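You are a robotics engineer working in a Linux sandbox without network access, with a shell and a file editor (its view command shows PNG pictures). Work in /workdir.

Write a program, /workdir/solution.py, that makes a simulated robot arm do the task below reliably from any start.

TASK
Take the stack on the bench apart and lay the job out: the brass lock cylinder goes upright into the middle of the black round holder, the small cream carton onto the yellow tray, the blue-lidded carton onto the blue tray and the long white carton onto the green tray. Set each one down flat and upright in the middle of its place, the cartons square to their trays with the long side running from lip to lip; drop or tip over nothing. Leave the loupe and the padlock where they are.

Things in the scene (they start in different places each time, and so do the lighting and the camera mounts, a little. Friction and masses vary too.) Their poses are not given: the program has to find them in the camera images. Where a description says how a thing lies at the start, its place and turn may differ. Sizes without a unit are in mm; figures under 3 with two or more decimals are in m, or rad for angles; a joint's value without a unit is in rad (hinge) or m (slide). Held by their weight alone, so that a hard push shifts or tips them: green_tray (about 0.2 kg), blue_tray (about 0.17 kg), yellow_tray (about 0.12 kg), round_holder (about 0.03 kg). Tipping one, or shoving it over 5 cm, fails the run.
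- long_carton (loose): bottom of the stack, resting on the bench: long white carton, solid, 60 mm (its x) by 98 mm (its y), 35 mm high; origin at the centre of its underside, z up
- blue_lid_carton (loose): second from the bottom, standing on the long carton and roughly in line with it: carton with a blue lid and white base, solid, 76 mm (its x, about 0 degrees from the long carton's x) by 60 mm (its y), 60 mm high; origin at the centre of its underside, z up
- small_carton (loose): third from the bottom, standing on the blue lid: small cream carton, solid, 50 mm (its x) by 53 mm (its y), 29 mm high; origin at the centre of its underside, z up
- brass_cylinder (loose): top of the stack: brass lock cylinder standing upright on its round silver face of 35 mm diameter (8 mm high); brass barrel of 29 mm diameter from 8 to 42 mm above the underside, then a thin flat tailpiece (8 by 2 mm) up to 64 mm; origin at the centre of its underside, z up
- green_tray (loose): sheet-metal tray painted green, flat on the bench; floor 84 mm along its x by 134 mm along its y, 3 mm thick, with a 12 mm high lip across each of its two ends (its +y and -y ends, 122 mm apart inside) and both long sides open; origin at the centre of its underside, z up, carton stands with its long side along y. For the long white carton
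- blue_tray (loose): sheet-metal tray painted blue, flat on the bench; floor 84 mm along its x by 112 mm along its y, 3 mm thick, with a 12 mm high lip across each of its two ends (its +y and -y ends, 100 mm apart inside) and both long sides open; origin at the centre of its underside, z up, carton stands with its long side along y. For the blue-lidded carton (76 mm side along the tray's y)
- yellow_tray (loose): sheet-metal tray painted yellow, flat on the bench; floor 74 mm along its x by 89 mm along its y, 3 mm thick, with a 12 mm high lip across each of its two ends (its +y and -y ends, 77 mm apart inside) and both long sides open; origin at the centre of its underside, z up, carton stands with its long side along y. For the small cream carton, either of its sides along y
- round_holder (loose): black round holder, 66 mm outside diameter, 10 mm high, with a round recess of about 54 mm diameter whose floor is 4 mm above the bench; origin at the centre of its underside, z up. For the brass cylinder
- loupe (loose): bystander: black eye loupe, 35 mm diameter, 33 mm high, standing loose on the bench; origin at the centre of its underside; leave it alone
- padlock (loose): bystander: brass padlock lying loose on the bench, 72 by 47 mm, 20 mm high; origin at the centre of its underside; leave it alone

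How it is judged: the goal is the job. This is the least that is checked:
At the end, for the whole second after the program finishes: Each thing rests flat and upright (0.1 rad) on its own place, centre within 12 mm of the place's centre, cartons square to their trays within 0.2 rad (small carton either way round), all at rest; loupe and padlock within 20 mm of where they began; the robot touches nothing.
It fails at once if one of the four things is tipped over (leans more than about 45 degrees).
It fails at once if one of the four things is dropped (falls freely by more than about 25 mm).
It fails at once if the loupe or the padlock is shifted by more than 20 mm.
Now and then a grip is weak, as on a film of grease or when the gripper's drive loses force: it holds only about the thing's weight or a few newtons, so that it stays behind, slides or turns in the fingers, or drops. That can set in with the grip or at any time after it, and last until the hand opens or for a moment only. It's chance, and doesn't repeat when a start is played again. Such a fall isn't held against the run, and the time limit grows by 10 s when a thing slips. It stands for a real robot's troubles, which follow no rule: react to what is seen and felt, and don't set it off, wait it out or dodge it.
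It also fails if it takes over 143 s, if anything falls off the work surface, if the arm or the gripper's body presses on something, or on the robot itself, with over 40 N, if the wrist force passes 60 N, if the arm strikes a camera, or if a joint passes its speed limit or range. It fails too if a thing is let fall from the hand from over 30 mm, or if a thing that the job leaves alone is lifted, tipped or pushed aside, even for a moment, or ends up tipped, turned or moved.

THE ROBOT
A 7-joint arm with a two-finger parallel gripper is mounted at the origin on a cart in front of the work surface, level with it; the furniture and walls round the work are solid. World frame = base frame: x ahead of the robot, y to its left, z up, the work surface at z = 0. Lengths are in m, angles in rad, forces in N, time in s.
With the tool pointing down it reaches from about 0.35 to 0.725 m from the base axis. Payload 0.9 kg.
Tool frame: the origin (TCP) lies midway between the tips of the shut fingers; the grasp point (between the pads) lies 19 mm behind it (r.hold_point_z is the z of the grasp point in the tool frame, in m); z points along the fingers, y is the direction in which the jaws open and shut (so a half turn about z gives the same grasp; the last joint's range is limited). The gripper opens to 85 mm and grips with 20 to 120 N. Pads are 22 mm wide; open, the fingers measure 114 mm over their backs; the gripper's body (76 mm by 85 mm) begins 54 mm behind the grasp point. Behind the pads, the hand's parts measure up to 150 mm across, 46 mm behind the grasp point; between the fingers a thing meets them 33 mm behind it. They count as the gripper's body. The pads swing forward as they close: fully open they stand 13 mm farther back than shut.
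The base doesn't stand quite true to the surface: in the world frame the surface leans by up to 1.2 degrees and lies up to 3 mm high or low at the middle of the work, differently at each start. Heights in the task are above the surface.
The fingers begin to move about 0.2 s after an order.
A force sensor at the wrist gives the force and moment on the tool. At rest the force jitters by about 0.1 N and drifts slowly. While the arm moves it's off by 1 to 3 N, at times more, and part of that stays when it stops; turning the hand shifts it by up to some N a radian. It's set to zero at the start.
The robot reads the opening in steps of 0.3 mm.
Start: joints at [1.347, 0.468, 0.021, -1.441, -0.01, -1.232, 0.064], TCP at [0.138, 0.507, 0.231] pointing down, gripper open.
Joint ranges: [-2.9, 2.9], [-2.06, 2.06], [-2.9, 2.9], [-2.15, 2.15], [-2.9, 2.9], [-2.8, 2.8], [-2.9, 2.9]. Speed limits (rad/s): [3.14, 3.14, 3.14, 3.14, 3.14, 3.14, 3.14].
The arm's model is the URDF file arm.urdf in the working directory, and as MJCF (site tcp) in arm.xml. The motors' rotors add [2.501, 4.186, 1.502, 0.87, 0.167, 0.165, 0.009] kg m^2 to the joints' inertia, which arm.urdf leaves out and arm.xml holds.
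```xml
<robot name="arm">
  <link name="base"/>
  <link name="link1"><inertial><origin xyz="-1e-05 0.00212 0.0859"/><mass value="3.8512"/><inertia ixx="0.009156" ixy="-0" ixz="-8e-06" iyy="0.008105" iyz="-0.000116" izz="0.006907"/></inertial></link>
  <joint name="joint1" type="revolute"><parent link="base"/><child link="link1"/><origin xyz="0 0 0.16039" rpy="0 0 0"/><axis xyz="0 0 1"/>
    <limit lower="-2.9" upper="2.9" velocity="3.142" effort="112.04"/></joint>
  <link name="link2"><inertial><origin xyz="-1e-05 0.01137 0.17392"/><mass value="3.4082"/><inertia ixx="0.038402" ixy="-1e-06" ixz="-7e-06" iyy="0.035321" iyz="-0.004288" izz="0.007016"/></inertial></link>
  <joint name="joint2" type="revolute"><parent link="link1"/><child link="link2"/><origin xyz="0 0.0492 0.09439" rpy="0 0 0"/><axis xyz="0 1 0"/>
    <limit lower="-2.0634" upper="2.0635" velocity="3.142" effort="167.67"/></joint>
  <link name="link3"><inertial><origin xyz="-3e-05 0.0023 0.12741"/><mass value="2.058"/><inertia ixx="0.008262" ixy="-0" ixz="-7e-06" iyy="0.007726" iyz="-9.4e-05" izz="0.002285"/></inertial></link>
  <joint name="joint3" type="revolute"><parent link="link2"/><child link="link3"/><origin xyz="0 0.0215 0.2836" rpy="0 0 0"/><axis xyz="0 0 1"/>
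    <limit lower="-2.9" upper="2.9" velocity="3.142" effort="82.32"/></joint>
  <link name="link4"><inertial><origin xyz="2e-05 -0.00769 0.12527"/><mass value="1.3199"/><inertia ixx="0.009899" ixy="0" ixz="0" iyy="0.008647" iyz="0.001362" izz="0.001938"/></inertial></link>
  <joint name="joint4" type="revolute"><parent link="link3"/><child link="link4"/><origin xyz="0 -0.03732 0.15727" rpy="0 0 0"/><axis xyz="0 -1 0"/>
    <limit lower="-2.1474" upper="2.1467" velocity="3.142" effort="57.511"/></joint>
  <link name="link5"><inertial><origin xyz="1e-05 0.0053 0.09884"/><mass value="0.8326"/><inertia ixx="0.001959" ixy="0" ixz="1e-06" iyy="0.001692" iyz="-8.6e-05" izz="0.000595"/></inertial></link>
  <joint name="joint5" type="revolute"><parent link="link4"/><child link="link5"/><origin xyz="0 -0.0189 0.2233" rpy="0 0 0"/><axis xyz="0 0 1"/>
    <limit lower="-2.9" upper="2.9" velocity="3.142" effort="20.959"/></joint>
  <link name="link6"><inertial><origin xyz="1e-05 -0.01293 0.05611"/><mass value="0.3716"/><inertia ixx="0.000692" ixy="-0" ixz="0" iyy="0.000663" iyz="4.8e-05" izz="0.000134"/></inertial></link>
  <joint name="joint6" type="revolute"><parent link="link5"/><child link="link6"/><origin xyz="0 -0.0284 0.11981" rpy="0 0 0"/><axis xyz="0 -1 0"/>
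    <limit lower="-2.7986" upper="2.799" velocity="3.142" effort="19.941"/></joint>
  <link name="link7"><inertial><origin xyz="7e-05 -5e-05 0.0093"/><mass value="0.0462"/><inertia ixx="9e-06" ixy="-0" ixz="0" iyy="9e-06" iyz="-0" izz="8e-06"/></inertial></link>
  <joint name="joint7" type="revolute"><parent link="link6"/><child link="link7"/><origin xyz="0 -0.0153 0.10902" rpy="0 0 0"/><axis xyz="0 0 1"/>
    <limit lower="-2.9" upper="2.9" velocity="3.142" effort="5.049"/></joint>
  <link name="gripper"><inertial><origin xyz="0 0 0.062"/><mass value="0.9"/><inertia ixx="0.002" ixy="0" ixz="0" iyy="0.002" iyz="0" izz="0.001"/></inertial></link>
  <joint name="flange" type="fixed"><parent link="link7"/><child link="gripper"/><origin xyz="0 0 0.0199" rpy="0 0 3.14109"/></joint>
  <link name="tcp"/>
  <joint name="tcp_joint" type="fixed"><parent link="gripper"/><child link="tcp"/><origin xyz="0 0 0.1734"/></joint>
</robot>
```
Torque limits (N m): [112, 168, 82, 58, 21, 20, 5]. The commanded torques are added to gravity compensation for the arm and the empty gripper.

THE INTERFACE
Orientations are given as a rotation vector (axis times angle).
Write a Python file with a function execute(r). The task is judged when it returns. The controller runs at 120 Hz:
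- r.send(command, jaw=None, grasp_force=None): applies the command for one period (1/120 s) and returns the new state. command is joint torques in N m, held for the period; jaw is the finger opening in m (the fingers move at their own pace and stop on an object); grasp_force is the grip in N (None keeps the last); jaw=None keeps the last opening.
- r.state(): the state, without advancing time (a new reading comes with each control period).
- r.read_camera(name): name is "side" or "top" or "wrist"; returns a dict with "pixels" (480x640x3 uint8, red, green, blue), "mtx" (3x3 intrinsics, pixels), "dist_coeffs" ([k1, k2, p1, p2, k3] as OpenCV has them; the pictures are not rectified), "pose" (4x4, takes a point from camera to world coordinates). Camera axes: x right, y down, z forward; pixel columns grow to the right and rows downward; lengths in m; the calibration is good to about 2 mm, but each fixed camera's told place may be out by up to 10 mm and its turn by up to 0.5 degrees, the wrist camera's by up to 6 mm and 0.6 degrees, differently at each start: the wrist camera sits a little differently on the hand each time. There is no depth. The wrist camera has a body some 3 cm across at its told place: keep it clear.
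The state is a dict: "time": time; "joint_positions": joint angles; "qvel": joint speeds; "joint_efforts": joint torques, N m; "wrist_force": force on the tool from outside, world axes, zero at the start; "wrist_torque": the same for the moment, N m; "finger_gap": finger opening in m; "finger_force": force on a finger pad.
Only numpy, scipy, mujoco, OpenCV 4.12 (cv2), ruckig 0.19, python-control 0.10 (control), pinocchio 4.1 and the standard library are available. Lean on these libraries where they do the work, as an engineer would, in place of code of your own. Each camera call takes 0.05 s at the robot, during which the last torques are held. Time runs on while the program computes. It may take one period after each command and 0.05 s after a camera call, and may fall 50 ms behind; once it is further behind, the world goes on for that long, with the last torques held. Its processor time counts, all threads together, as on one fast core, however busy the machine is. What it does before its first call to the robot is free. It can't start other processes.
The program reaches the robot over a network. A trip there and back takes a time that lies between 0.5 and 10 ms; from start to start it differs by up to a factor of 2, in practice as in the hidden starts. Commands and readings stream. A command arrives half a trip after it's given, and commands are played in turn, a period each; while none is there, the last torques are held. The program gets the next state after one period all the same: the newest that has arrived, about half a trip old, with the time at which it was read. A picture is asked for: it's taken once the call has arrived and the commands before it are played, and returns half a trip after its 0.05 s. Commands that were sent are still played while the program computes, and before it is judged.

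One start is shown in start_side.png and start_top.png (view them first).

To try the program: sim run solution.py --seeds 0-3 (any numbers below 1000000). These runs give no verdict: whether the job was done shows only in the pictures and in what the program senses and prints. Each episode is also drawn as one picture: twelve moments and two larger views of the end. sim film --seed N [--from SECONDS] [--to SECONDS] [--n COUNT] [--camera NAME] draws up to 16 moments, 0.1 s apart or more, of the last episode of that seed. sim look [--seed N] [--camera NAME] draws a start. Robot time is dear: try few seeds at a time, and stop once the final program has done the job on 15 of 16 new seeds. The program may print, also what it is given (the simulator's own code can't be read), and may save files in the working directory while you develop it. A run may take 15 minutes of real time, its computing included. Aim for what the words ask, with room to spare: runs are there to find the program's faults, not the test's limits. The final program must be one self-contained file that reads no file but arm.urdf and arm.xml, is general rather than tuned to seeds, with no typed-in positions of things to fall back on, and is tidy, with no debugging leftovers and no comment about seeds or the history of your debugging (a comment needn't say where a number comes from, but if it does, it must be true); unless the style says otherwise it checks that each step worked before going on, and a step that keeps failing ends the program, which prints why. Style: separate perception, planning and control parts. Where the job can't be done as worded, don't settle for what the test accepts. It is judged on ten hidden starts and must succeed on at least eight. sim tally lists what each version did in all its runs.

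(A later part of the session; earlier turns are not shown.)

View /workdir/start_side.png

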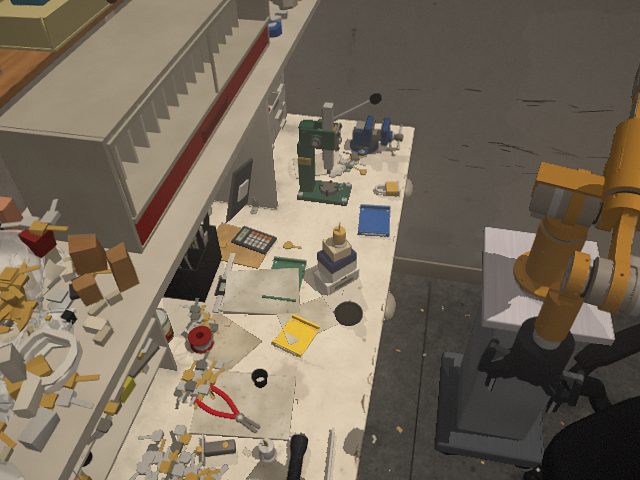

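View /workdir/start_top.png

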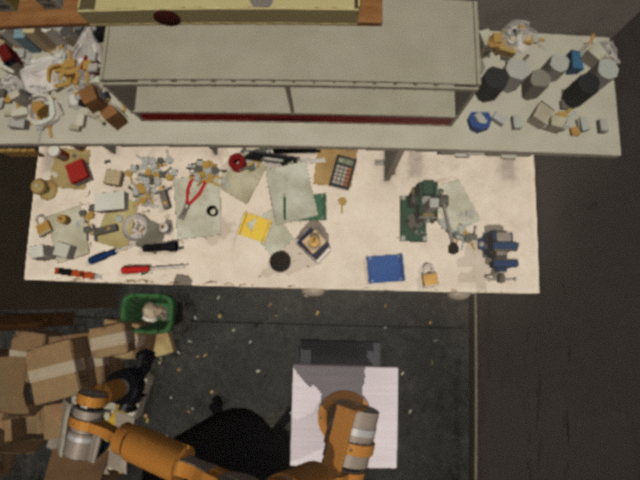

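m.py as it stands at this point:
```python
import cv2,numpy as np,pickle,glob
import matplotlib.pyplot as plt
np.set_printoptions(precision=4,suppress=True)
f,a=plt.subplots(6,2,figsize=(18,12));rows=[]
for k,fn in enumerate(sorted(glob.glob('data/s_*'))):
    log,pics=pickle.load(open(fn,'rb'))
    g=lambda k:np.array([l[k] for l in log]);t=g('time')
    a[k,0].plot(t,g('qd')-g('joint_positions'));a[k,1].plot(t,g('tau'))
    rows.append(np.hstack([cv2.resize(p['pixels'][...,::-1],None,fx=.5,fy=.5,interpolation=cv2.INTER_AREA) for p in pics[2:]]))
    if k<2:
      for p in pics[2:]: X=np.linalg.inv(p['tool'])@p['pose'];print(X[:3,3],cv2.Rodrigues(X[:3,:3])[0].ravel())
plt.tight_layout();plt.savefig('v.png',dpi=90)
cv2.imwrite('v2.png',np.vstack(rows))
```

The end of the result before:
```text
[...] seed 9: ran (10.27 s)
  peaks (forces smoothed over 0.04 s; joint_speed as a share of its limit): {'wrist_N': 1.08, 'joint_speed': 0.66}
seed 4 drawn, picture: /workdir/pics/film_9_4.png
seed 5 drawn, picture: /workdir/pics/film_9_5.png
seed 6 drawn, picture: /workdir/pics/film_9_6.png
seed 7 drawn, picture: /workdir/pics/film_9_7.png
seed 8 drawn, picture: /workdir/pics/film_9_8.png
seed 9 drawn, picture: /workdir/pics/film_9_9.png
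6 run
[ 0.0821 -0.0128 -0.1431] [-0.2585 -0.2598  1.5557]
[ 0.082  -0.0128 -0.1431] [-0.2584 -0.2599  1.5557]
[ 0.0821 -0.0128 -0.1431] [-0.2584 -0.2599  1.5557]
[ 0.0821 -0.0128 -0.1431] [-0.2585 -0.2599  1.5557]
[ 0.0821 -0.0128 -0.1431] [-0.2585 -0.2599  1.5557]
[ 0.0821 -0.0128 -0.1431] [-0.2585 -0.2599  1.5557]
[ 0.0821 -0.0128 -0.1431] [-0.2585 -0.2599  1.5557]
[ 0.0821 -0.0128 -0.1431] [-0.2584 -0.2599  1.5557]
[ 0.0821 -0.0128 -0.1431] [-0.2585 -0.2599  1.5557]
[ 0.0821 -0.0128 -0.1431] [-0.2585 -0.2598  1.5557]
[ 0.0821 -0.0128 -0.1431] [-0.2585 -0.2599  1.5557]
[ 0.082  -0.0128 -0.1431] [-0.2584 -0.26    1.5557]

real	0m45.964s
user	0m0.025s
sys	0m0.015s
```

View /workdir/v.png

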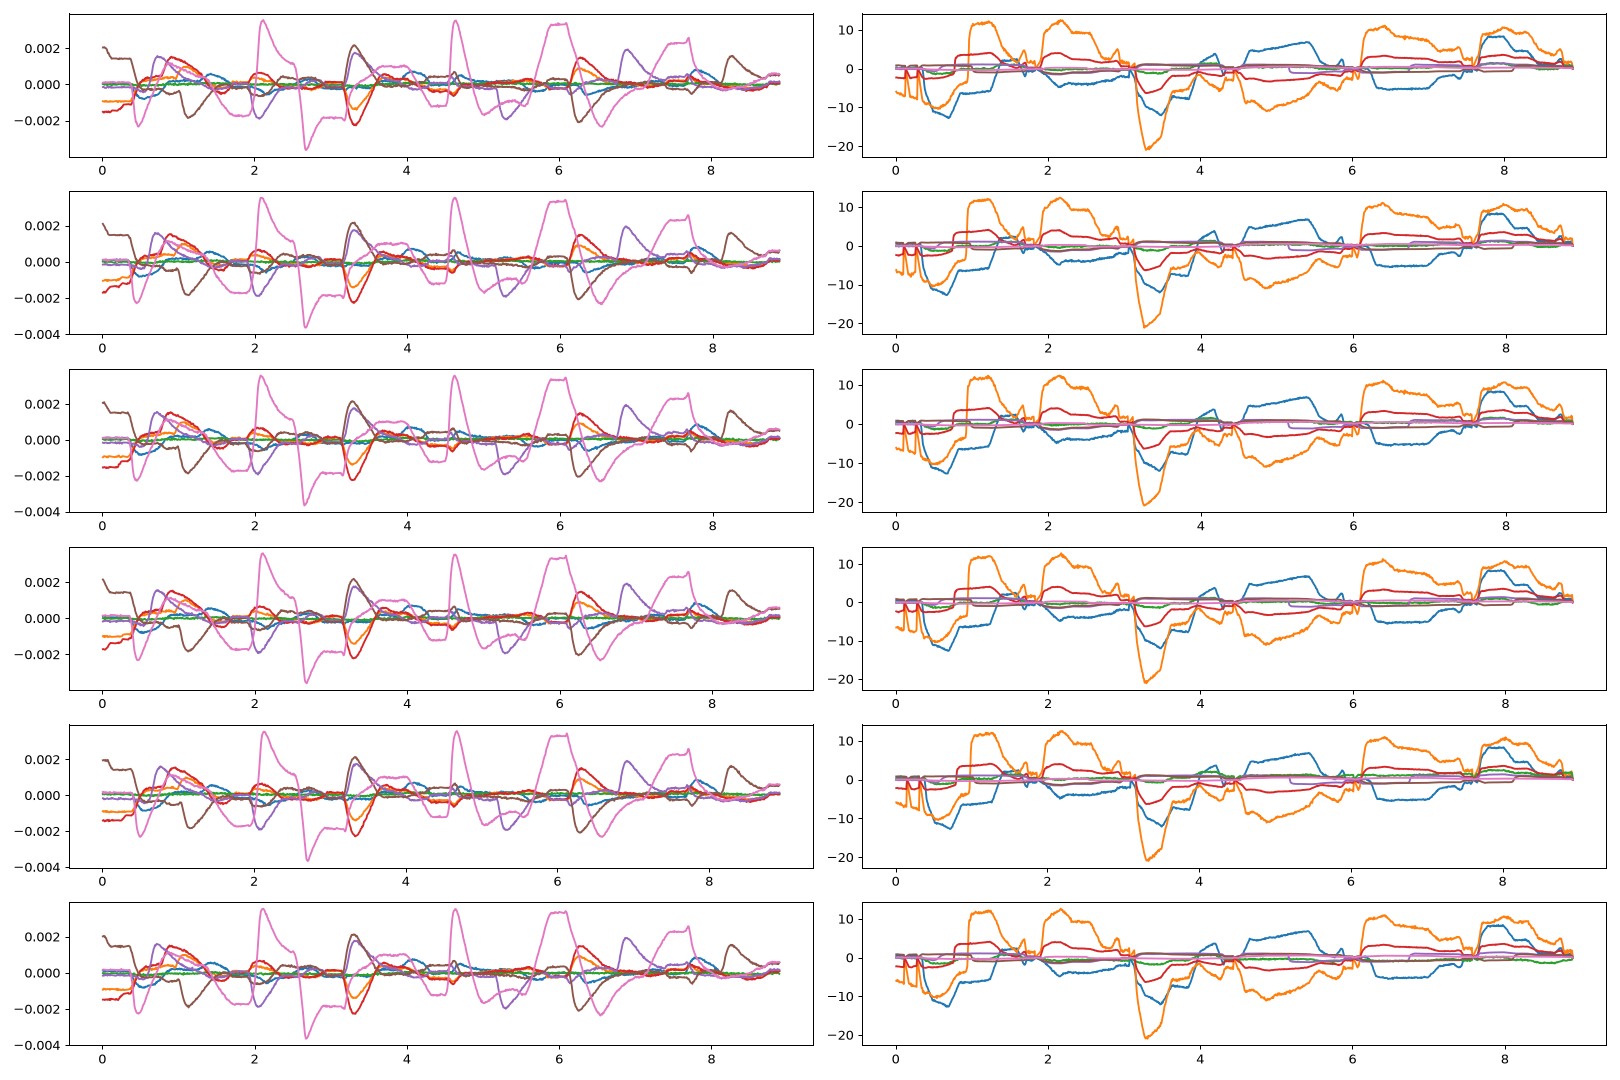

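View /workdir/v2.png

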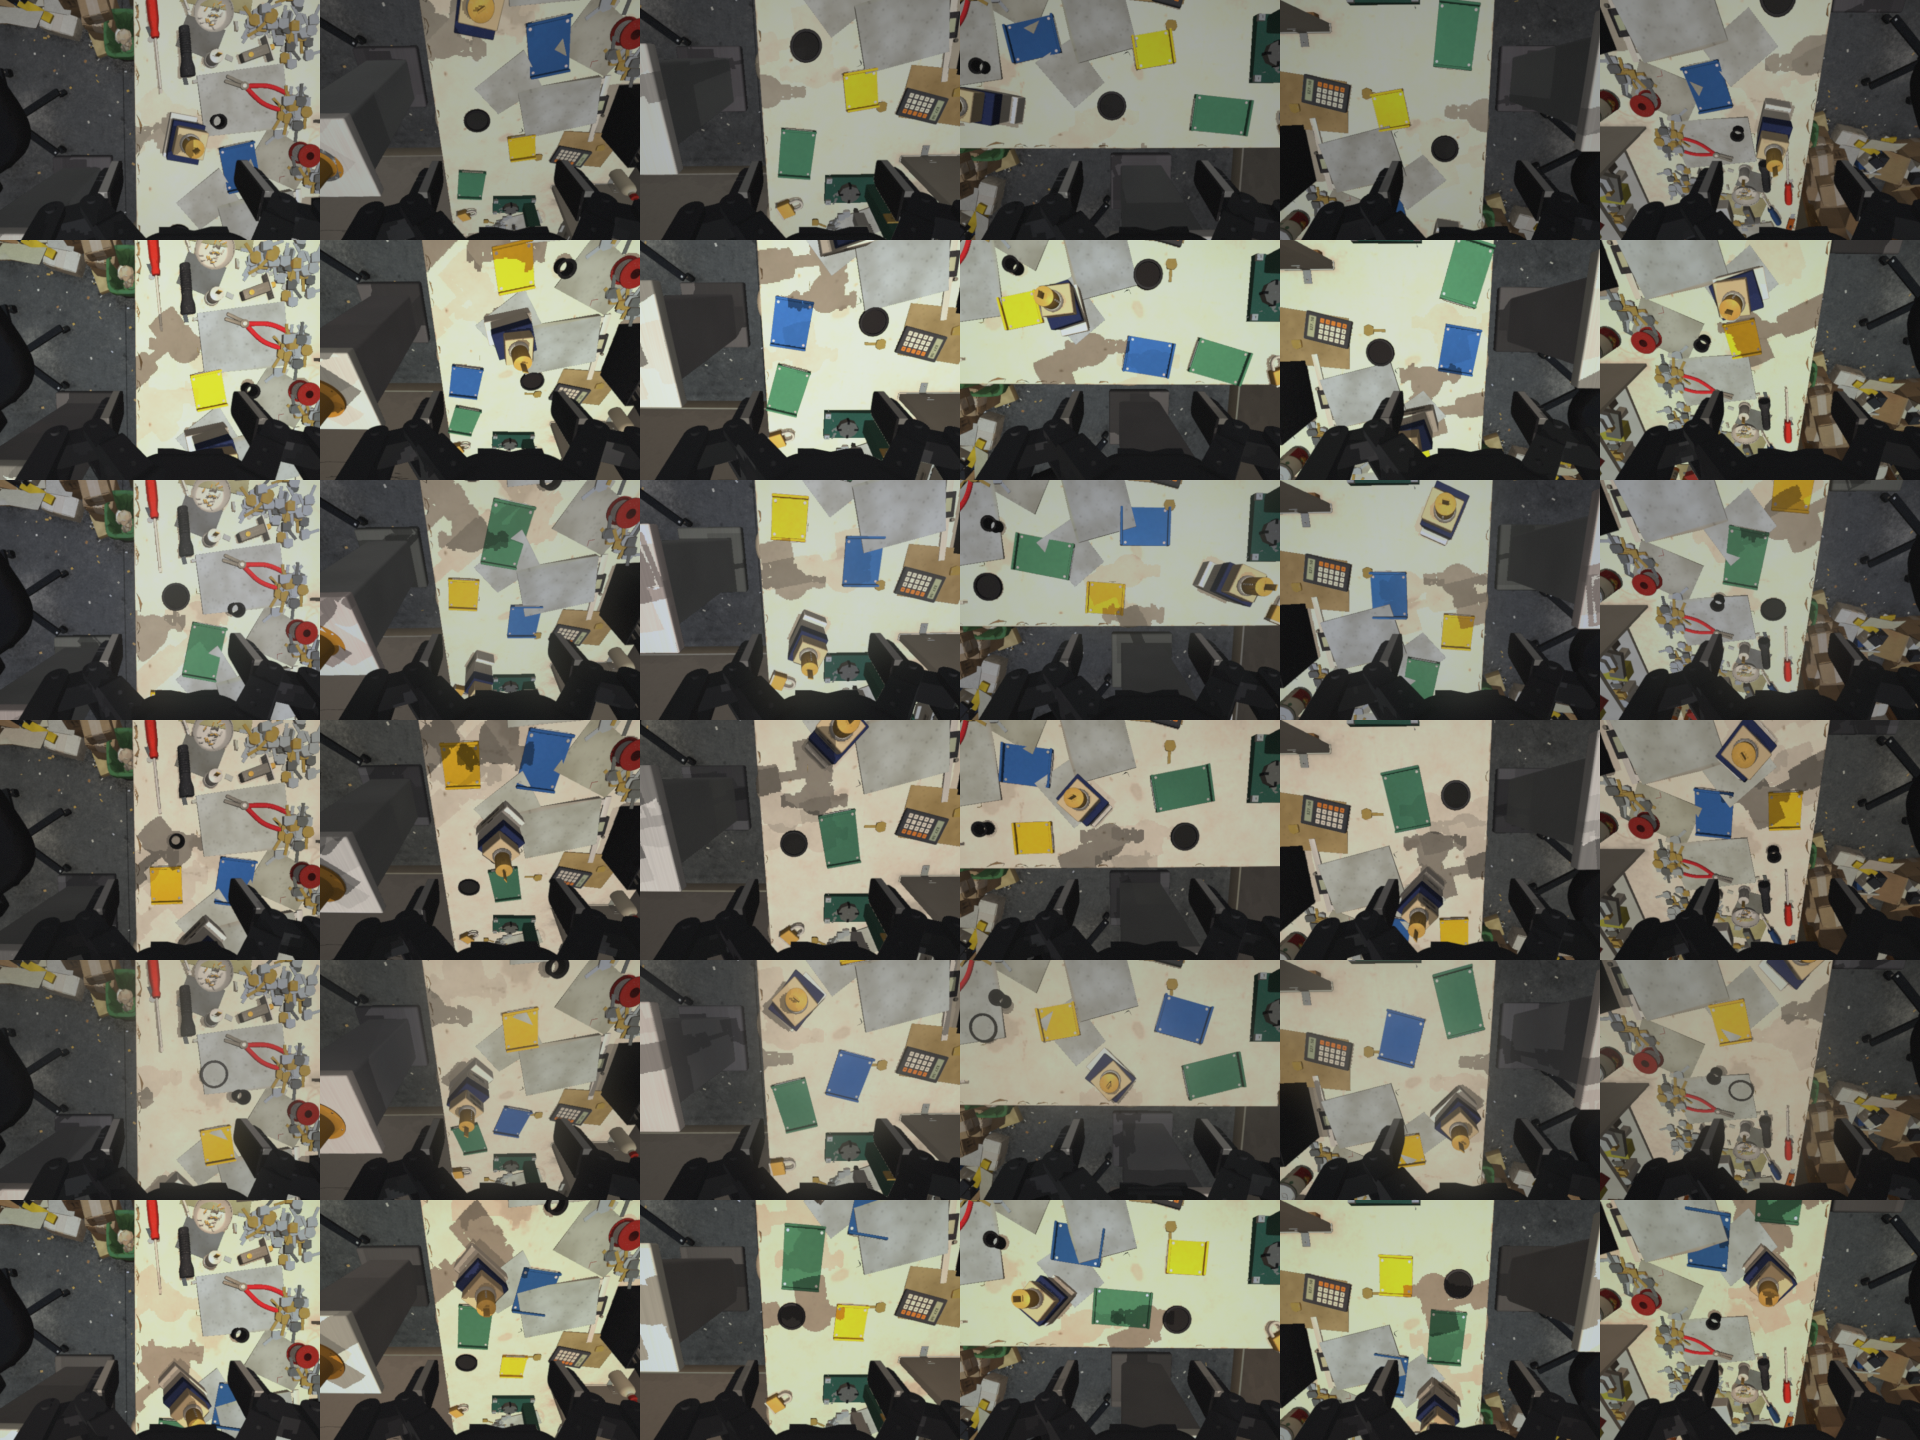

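```bash
cd /workdir; cat > src/c1_view.py <<'E'
# ---------------------------------------------------------------- perception

# Outline of the open hand in the wrist picture, with a margin for the camera's mounting.
HAND_OUTLINE = np.array([(0, 480), (0, 440), (70, 385), (145, 365), (190, 295), (262, 295), (270, 430),
                         (435, 430), (430, 295), (510, 295), (570, 365), (640, 380), (640, 480)])


def ramp(value, low, high):
    return np.clip((value - low) / (high - low), 0, 1)


def sample(image, pixels):
    """Bilinear samples of an image at an array of pixel positions; zero outside it."""
    flat = pixels.reshape(-1, 2)
    grid = np.zeros((-(-len(flat) // 512), 512, 2), np.float32)
    grid.reshape(-1, 2)[:len(flat)] = flat
    values = cv2.remap(image, grid, None, cv2.INTER_LINEAR).reshape(-1, *image.shape[2:])
    return values[:len(flat)].reshape(pixels.shape[:-1] + image.shape[2:])


class View:
    """One picture, with the camera that took it."""

    def __init__(self, picture, hand_in_view=True):
        self.pixels, self.pose = picture["pixels"], np.array(picture["pose"])
        self.matrix, self.distortion = np.array(picture["mtx"]), np.array(picture["dist_coeffs"])
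        self.usable = np.zeros(self.pixels.shape[:2], np.float32)
        self.usable[4:-4, 4:-4] = 1
        if hand_in_view:
            cv2.fillPoly(self.usable, [HAND_OUTLINE], 0)

    @property
    def eye(self):
        return self.pose[:3, 3]

    def project(self, points):
        local = (points - self.eye) @ self.pose[:3, :3]
        flat = np.clip(local[..., :2] / np.maximum(local[..., 2:], 1e-3), -1.2, 1.2)
        flat *= 1 + self.distortion[0] * (flat[..., :1] ** 2 + flat[..., 1:] ** 2)
        return flat * self.matrix.diagonal()[:2] + self.matrix[:2, 2]

    def rays(self, pixels):
        """Unit directions in the camera's frame."""
        flat = cv2.undistortPoints(pixels.reshape(-1, 1, 2), self.matrix, self.distortion)[:, 0]
        rays = np.c_[flat, np.ones(len(flat))]
        return rays / np.linalg.norm(rays, axis=1, keepdims=True)


def calibrate_wrist_camera(views):
    """Correction to the wrist camera's told pose that makes the rays to matched features meet.

    Also returns the points at which they meet.
    """
    sift = cv2.SIFT_create(900, contrastThreshold=0.012, enable_precise_upscale=True)
    features = []
    for view in views:
        grey = cv2.cvtColor(view.pixels, cv2.COLOR_RGB2GRAY)
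        points, descriptors = sift.detectAndCompute(grey, view.usable.astype(np.uint8))
        features.append((view.rays(np.array([point.pt for point in points])), descriptors))
    pairs, rays = [], []
    for i, j in itertools.combinations(range(len(views)), 2):
        for best, second in cv2.BFMatcher().knnMatch(features[i][1], features[j][1], k=2):
            if best.distance < 0.75 * second.distance:
                pairs.append((i, j))
                rays.append((features[i][0][best.queryIdx], features[j][0][best.trainIdx]))
    pairs, rays = np.array(pairs), np.array(rays)
    told = np.array([view.pose for view in views])

    def triangulate(x):
        poses = (told @ transform(x[:3], x[3:]))[pairs]
        a, b = np.einsum("nkij,nkj->kni", poses[..., :3, :3], rays)
        baseline, normal = poses[:, 1, :3, 3] - poses[:, 0, :3, 3], np.cross(a, b)
        sine = np.linalg.norm(normal, axis=1)
        range_a, range_b = (np.sum(np.cross(baseline, ray) * normal, axis=1) / sine ** 2 for ray in (b, a))
        miss = np.sum(baseline * normal, axis=1) / sine / np.maximum(np.hypot(range_a, range_b), 0.2)
        return miss * views[0].matrix[0, 0], poses[:, 0, :3, 3] + range_a[:, None] * a

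    spread = np.array([0.004] * 3 + [0.008] * 3)
    x = np.zeros(6)
    for gate, scale in ((20, 2.0), (3, 0.5), (1, 0.3)):
        keep = np.abs(triangulate(x)[0]) < gate
        x = least_squares(lambda x: np.r_[triangulate(x)[0][keep], 0.3 * x / spread], x,
                          x_scale=spread, loss="cauchy", f_scale=scale).x
    if keep.sum() < 60:
        raise JobError("too few features to calibrate the wrist camera")
    return transform(x[:3], x[3:]), triangulate(x)[1][keep]


E
cat > m.py <<'E'
exec(open('src/a_head.py').read()+open('src/c1_view.py').read())
import pickle,glob,time
import matplotlib.pyplot as plt
np.set_printoptions(precision=2,suppress=True)
f,a=plt.subplots(6,3,figsize=(18,14))
for k,fn in enumerate(sorted(glob.glob('data/s_*'))):
    log,pics=pickle.load(open(fn,'rb'));V=[View(p) for p in pics[2:]]
    for sub in (V[1:],V[:2]+V[3:],V[:5],V):
        t=time.process_time();X,P=calibrate_wrist_camera(sub);print(k,X[:3,3]*1e3,np.degrees(cv2.Rodrigues(X[:3,:3])[0].ravel()),len(P),time.process_time()-t)
    P=P[abs(P[:,2])<.02]
    a[k,0].scatter(P[:,1],P[:,0],c=P[:,2],s=8,cmap='jet');a[k,1].plot(P[:,1],P[:,2],'.');a[k,2].plot(P[:,0],P[:,2],'.')
plt.tight_layout();plt.savefig('v.png',dpi=90)
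L=[pickle.load(open(fn,'rb'))[1] for fn in sorted(glob.glob('data/s_*'))]
cr=[(0,0,370,290),(1,1,390,200),(2,3,540,200),(3,1,360,250),(4,2,305,95),(5,3,165,200),(5,1,320,165),(4,5,350,330)]
ims=[cv2.resize(L[a][b+2]['pixels'][y-90:y+90,x-80:x+80,::-1],None,fx=3,fy=3,interpolation=cv2.INTER_CUBIC) for a,b,x,y in cr]
cv2.imwrite('v2.png',np.vstack([np.hstack(ims[:4]),np.hstack(ims[4:])]))
E
OMP_NUM_THREADS=1 python m.py
```

View /workdir/v.png

View /workdir/v2.png

```text
0 [-2.68 -2.79  4.49] [0.18 0.2  0.17] 350 0.541525005
0 [-2.64 -2.7   3.99] [0.19 0.2  0.18] 282 0.5389244949999998
0 [-2.65 -2.71  4.53] [0.19 0.2  0.21] 300 0.579438846
0 [-2.64 -2.71  4.26] [0.18 0.2  0.19] 450 0.642028034
1 [-2.04  2.96 -1.49] [-0.03  0.07 -0.27] 274 0.531486369
1 [-2.12  3.09 -1.  ] [-0.02  0.07 -0.26] 226 0.5563160289999995
1 [-2.01  2.95 -1.38] [-0.03  0.06 -0.27] 263 0.5564865480000005
1 [-2.1   2.97 -1.27] [-0.02  0.07 -0.27] 375 0.711114598
2 [-0.76  0.9  -4.13] [0.16 0.11 0.33] 339 0.5473600620000001
2 [-0.6   1.16 -4.71] [0.17 0.09 0.33] 262 0.5491524419999996
2 [-0.77  1.06 -4.67] [0.16 0.11 0.34] 315 0.5491828530000005
2 [-0.64  0.99 -4.56] [0.15 0.1  0.34] 447 0.6587906669999999
3 [ 1.23 -1.73 -0.12] [ 0.29 -0.09  0.3 ] 282 0.5021531659999994
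3 [ 1.77 -1.35  0.88] [ 0.35 -0.14  0.29] 225 0.5194491700000015
3 [ 1.67 -1.52  1.57] [ 0.35 -0.14  0.32] 261 0.4968203620000011
3 [ 1.41 -1.87 -0.12] [ 0.29 -0.12  0.29] 372 0.6247856900000013
4 [-2.7  -2.81  1.78] [-0.34 -0.05 -0.04] 329 0.46391754699999943
4 [-2.85 -2.97  1.2 ] [-0.36 -0.04 -0.03] 235 0.48313440099999916
4 [-2.75 -3.13  1.73] [-0.38 -0.05  0.  ] 319 0.4771565070000001
4 [-2.7  -2.7   1.43] [-0.34 -0.05 -0.03] 422 0.5819684279999997
5 [ 1.8  -2.78  0.24] [ 0.14 -0.16 -0.34] 357 0.48521293399999976
5 [ 1.79 -2.77  0.44] [ 0.15 -0.16 -0.37] 255 0.4831593309999995
5 [ 1.76 -3.04  0.35] [ 0.12 -0.15 -0.37] 302 0.4872692650000001
5 [ 1.83 -2.97  0.59] [ 0.13 -0.16 -0.36] 441 0.5996011909999996
```

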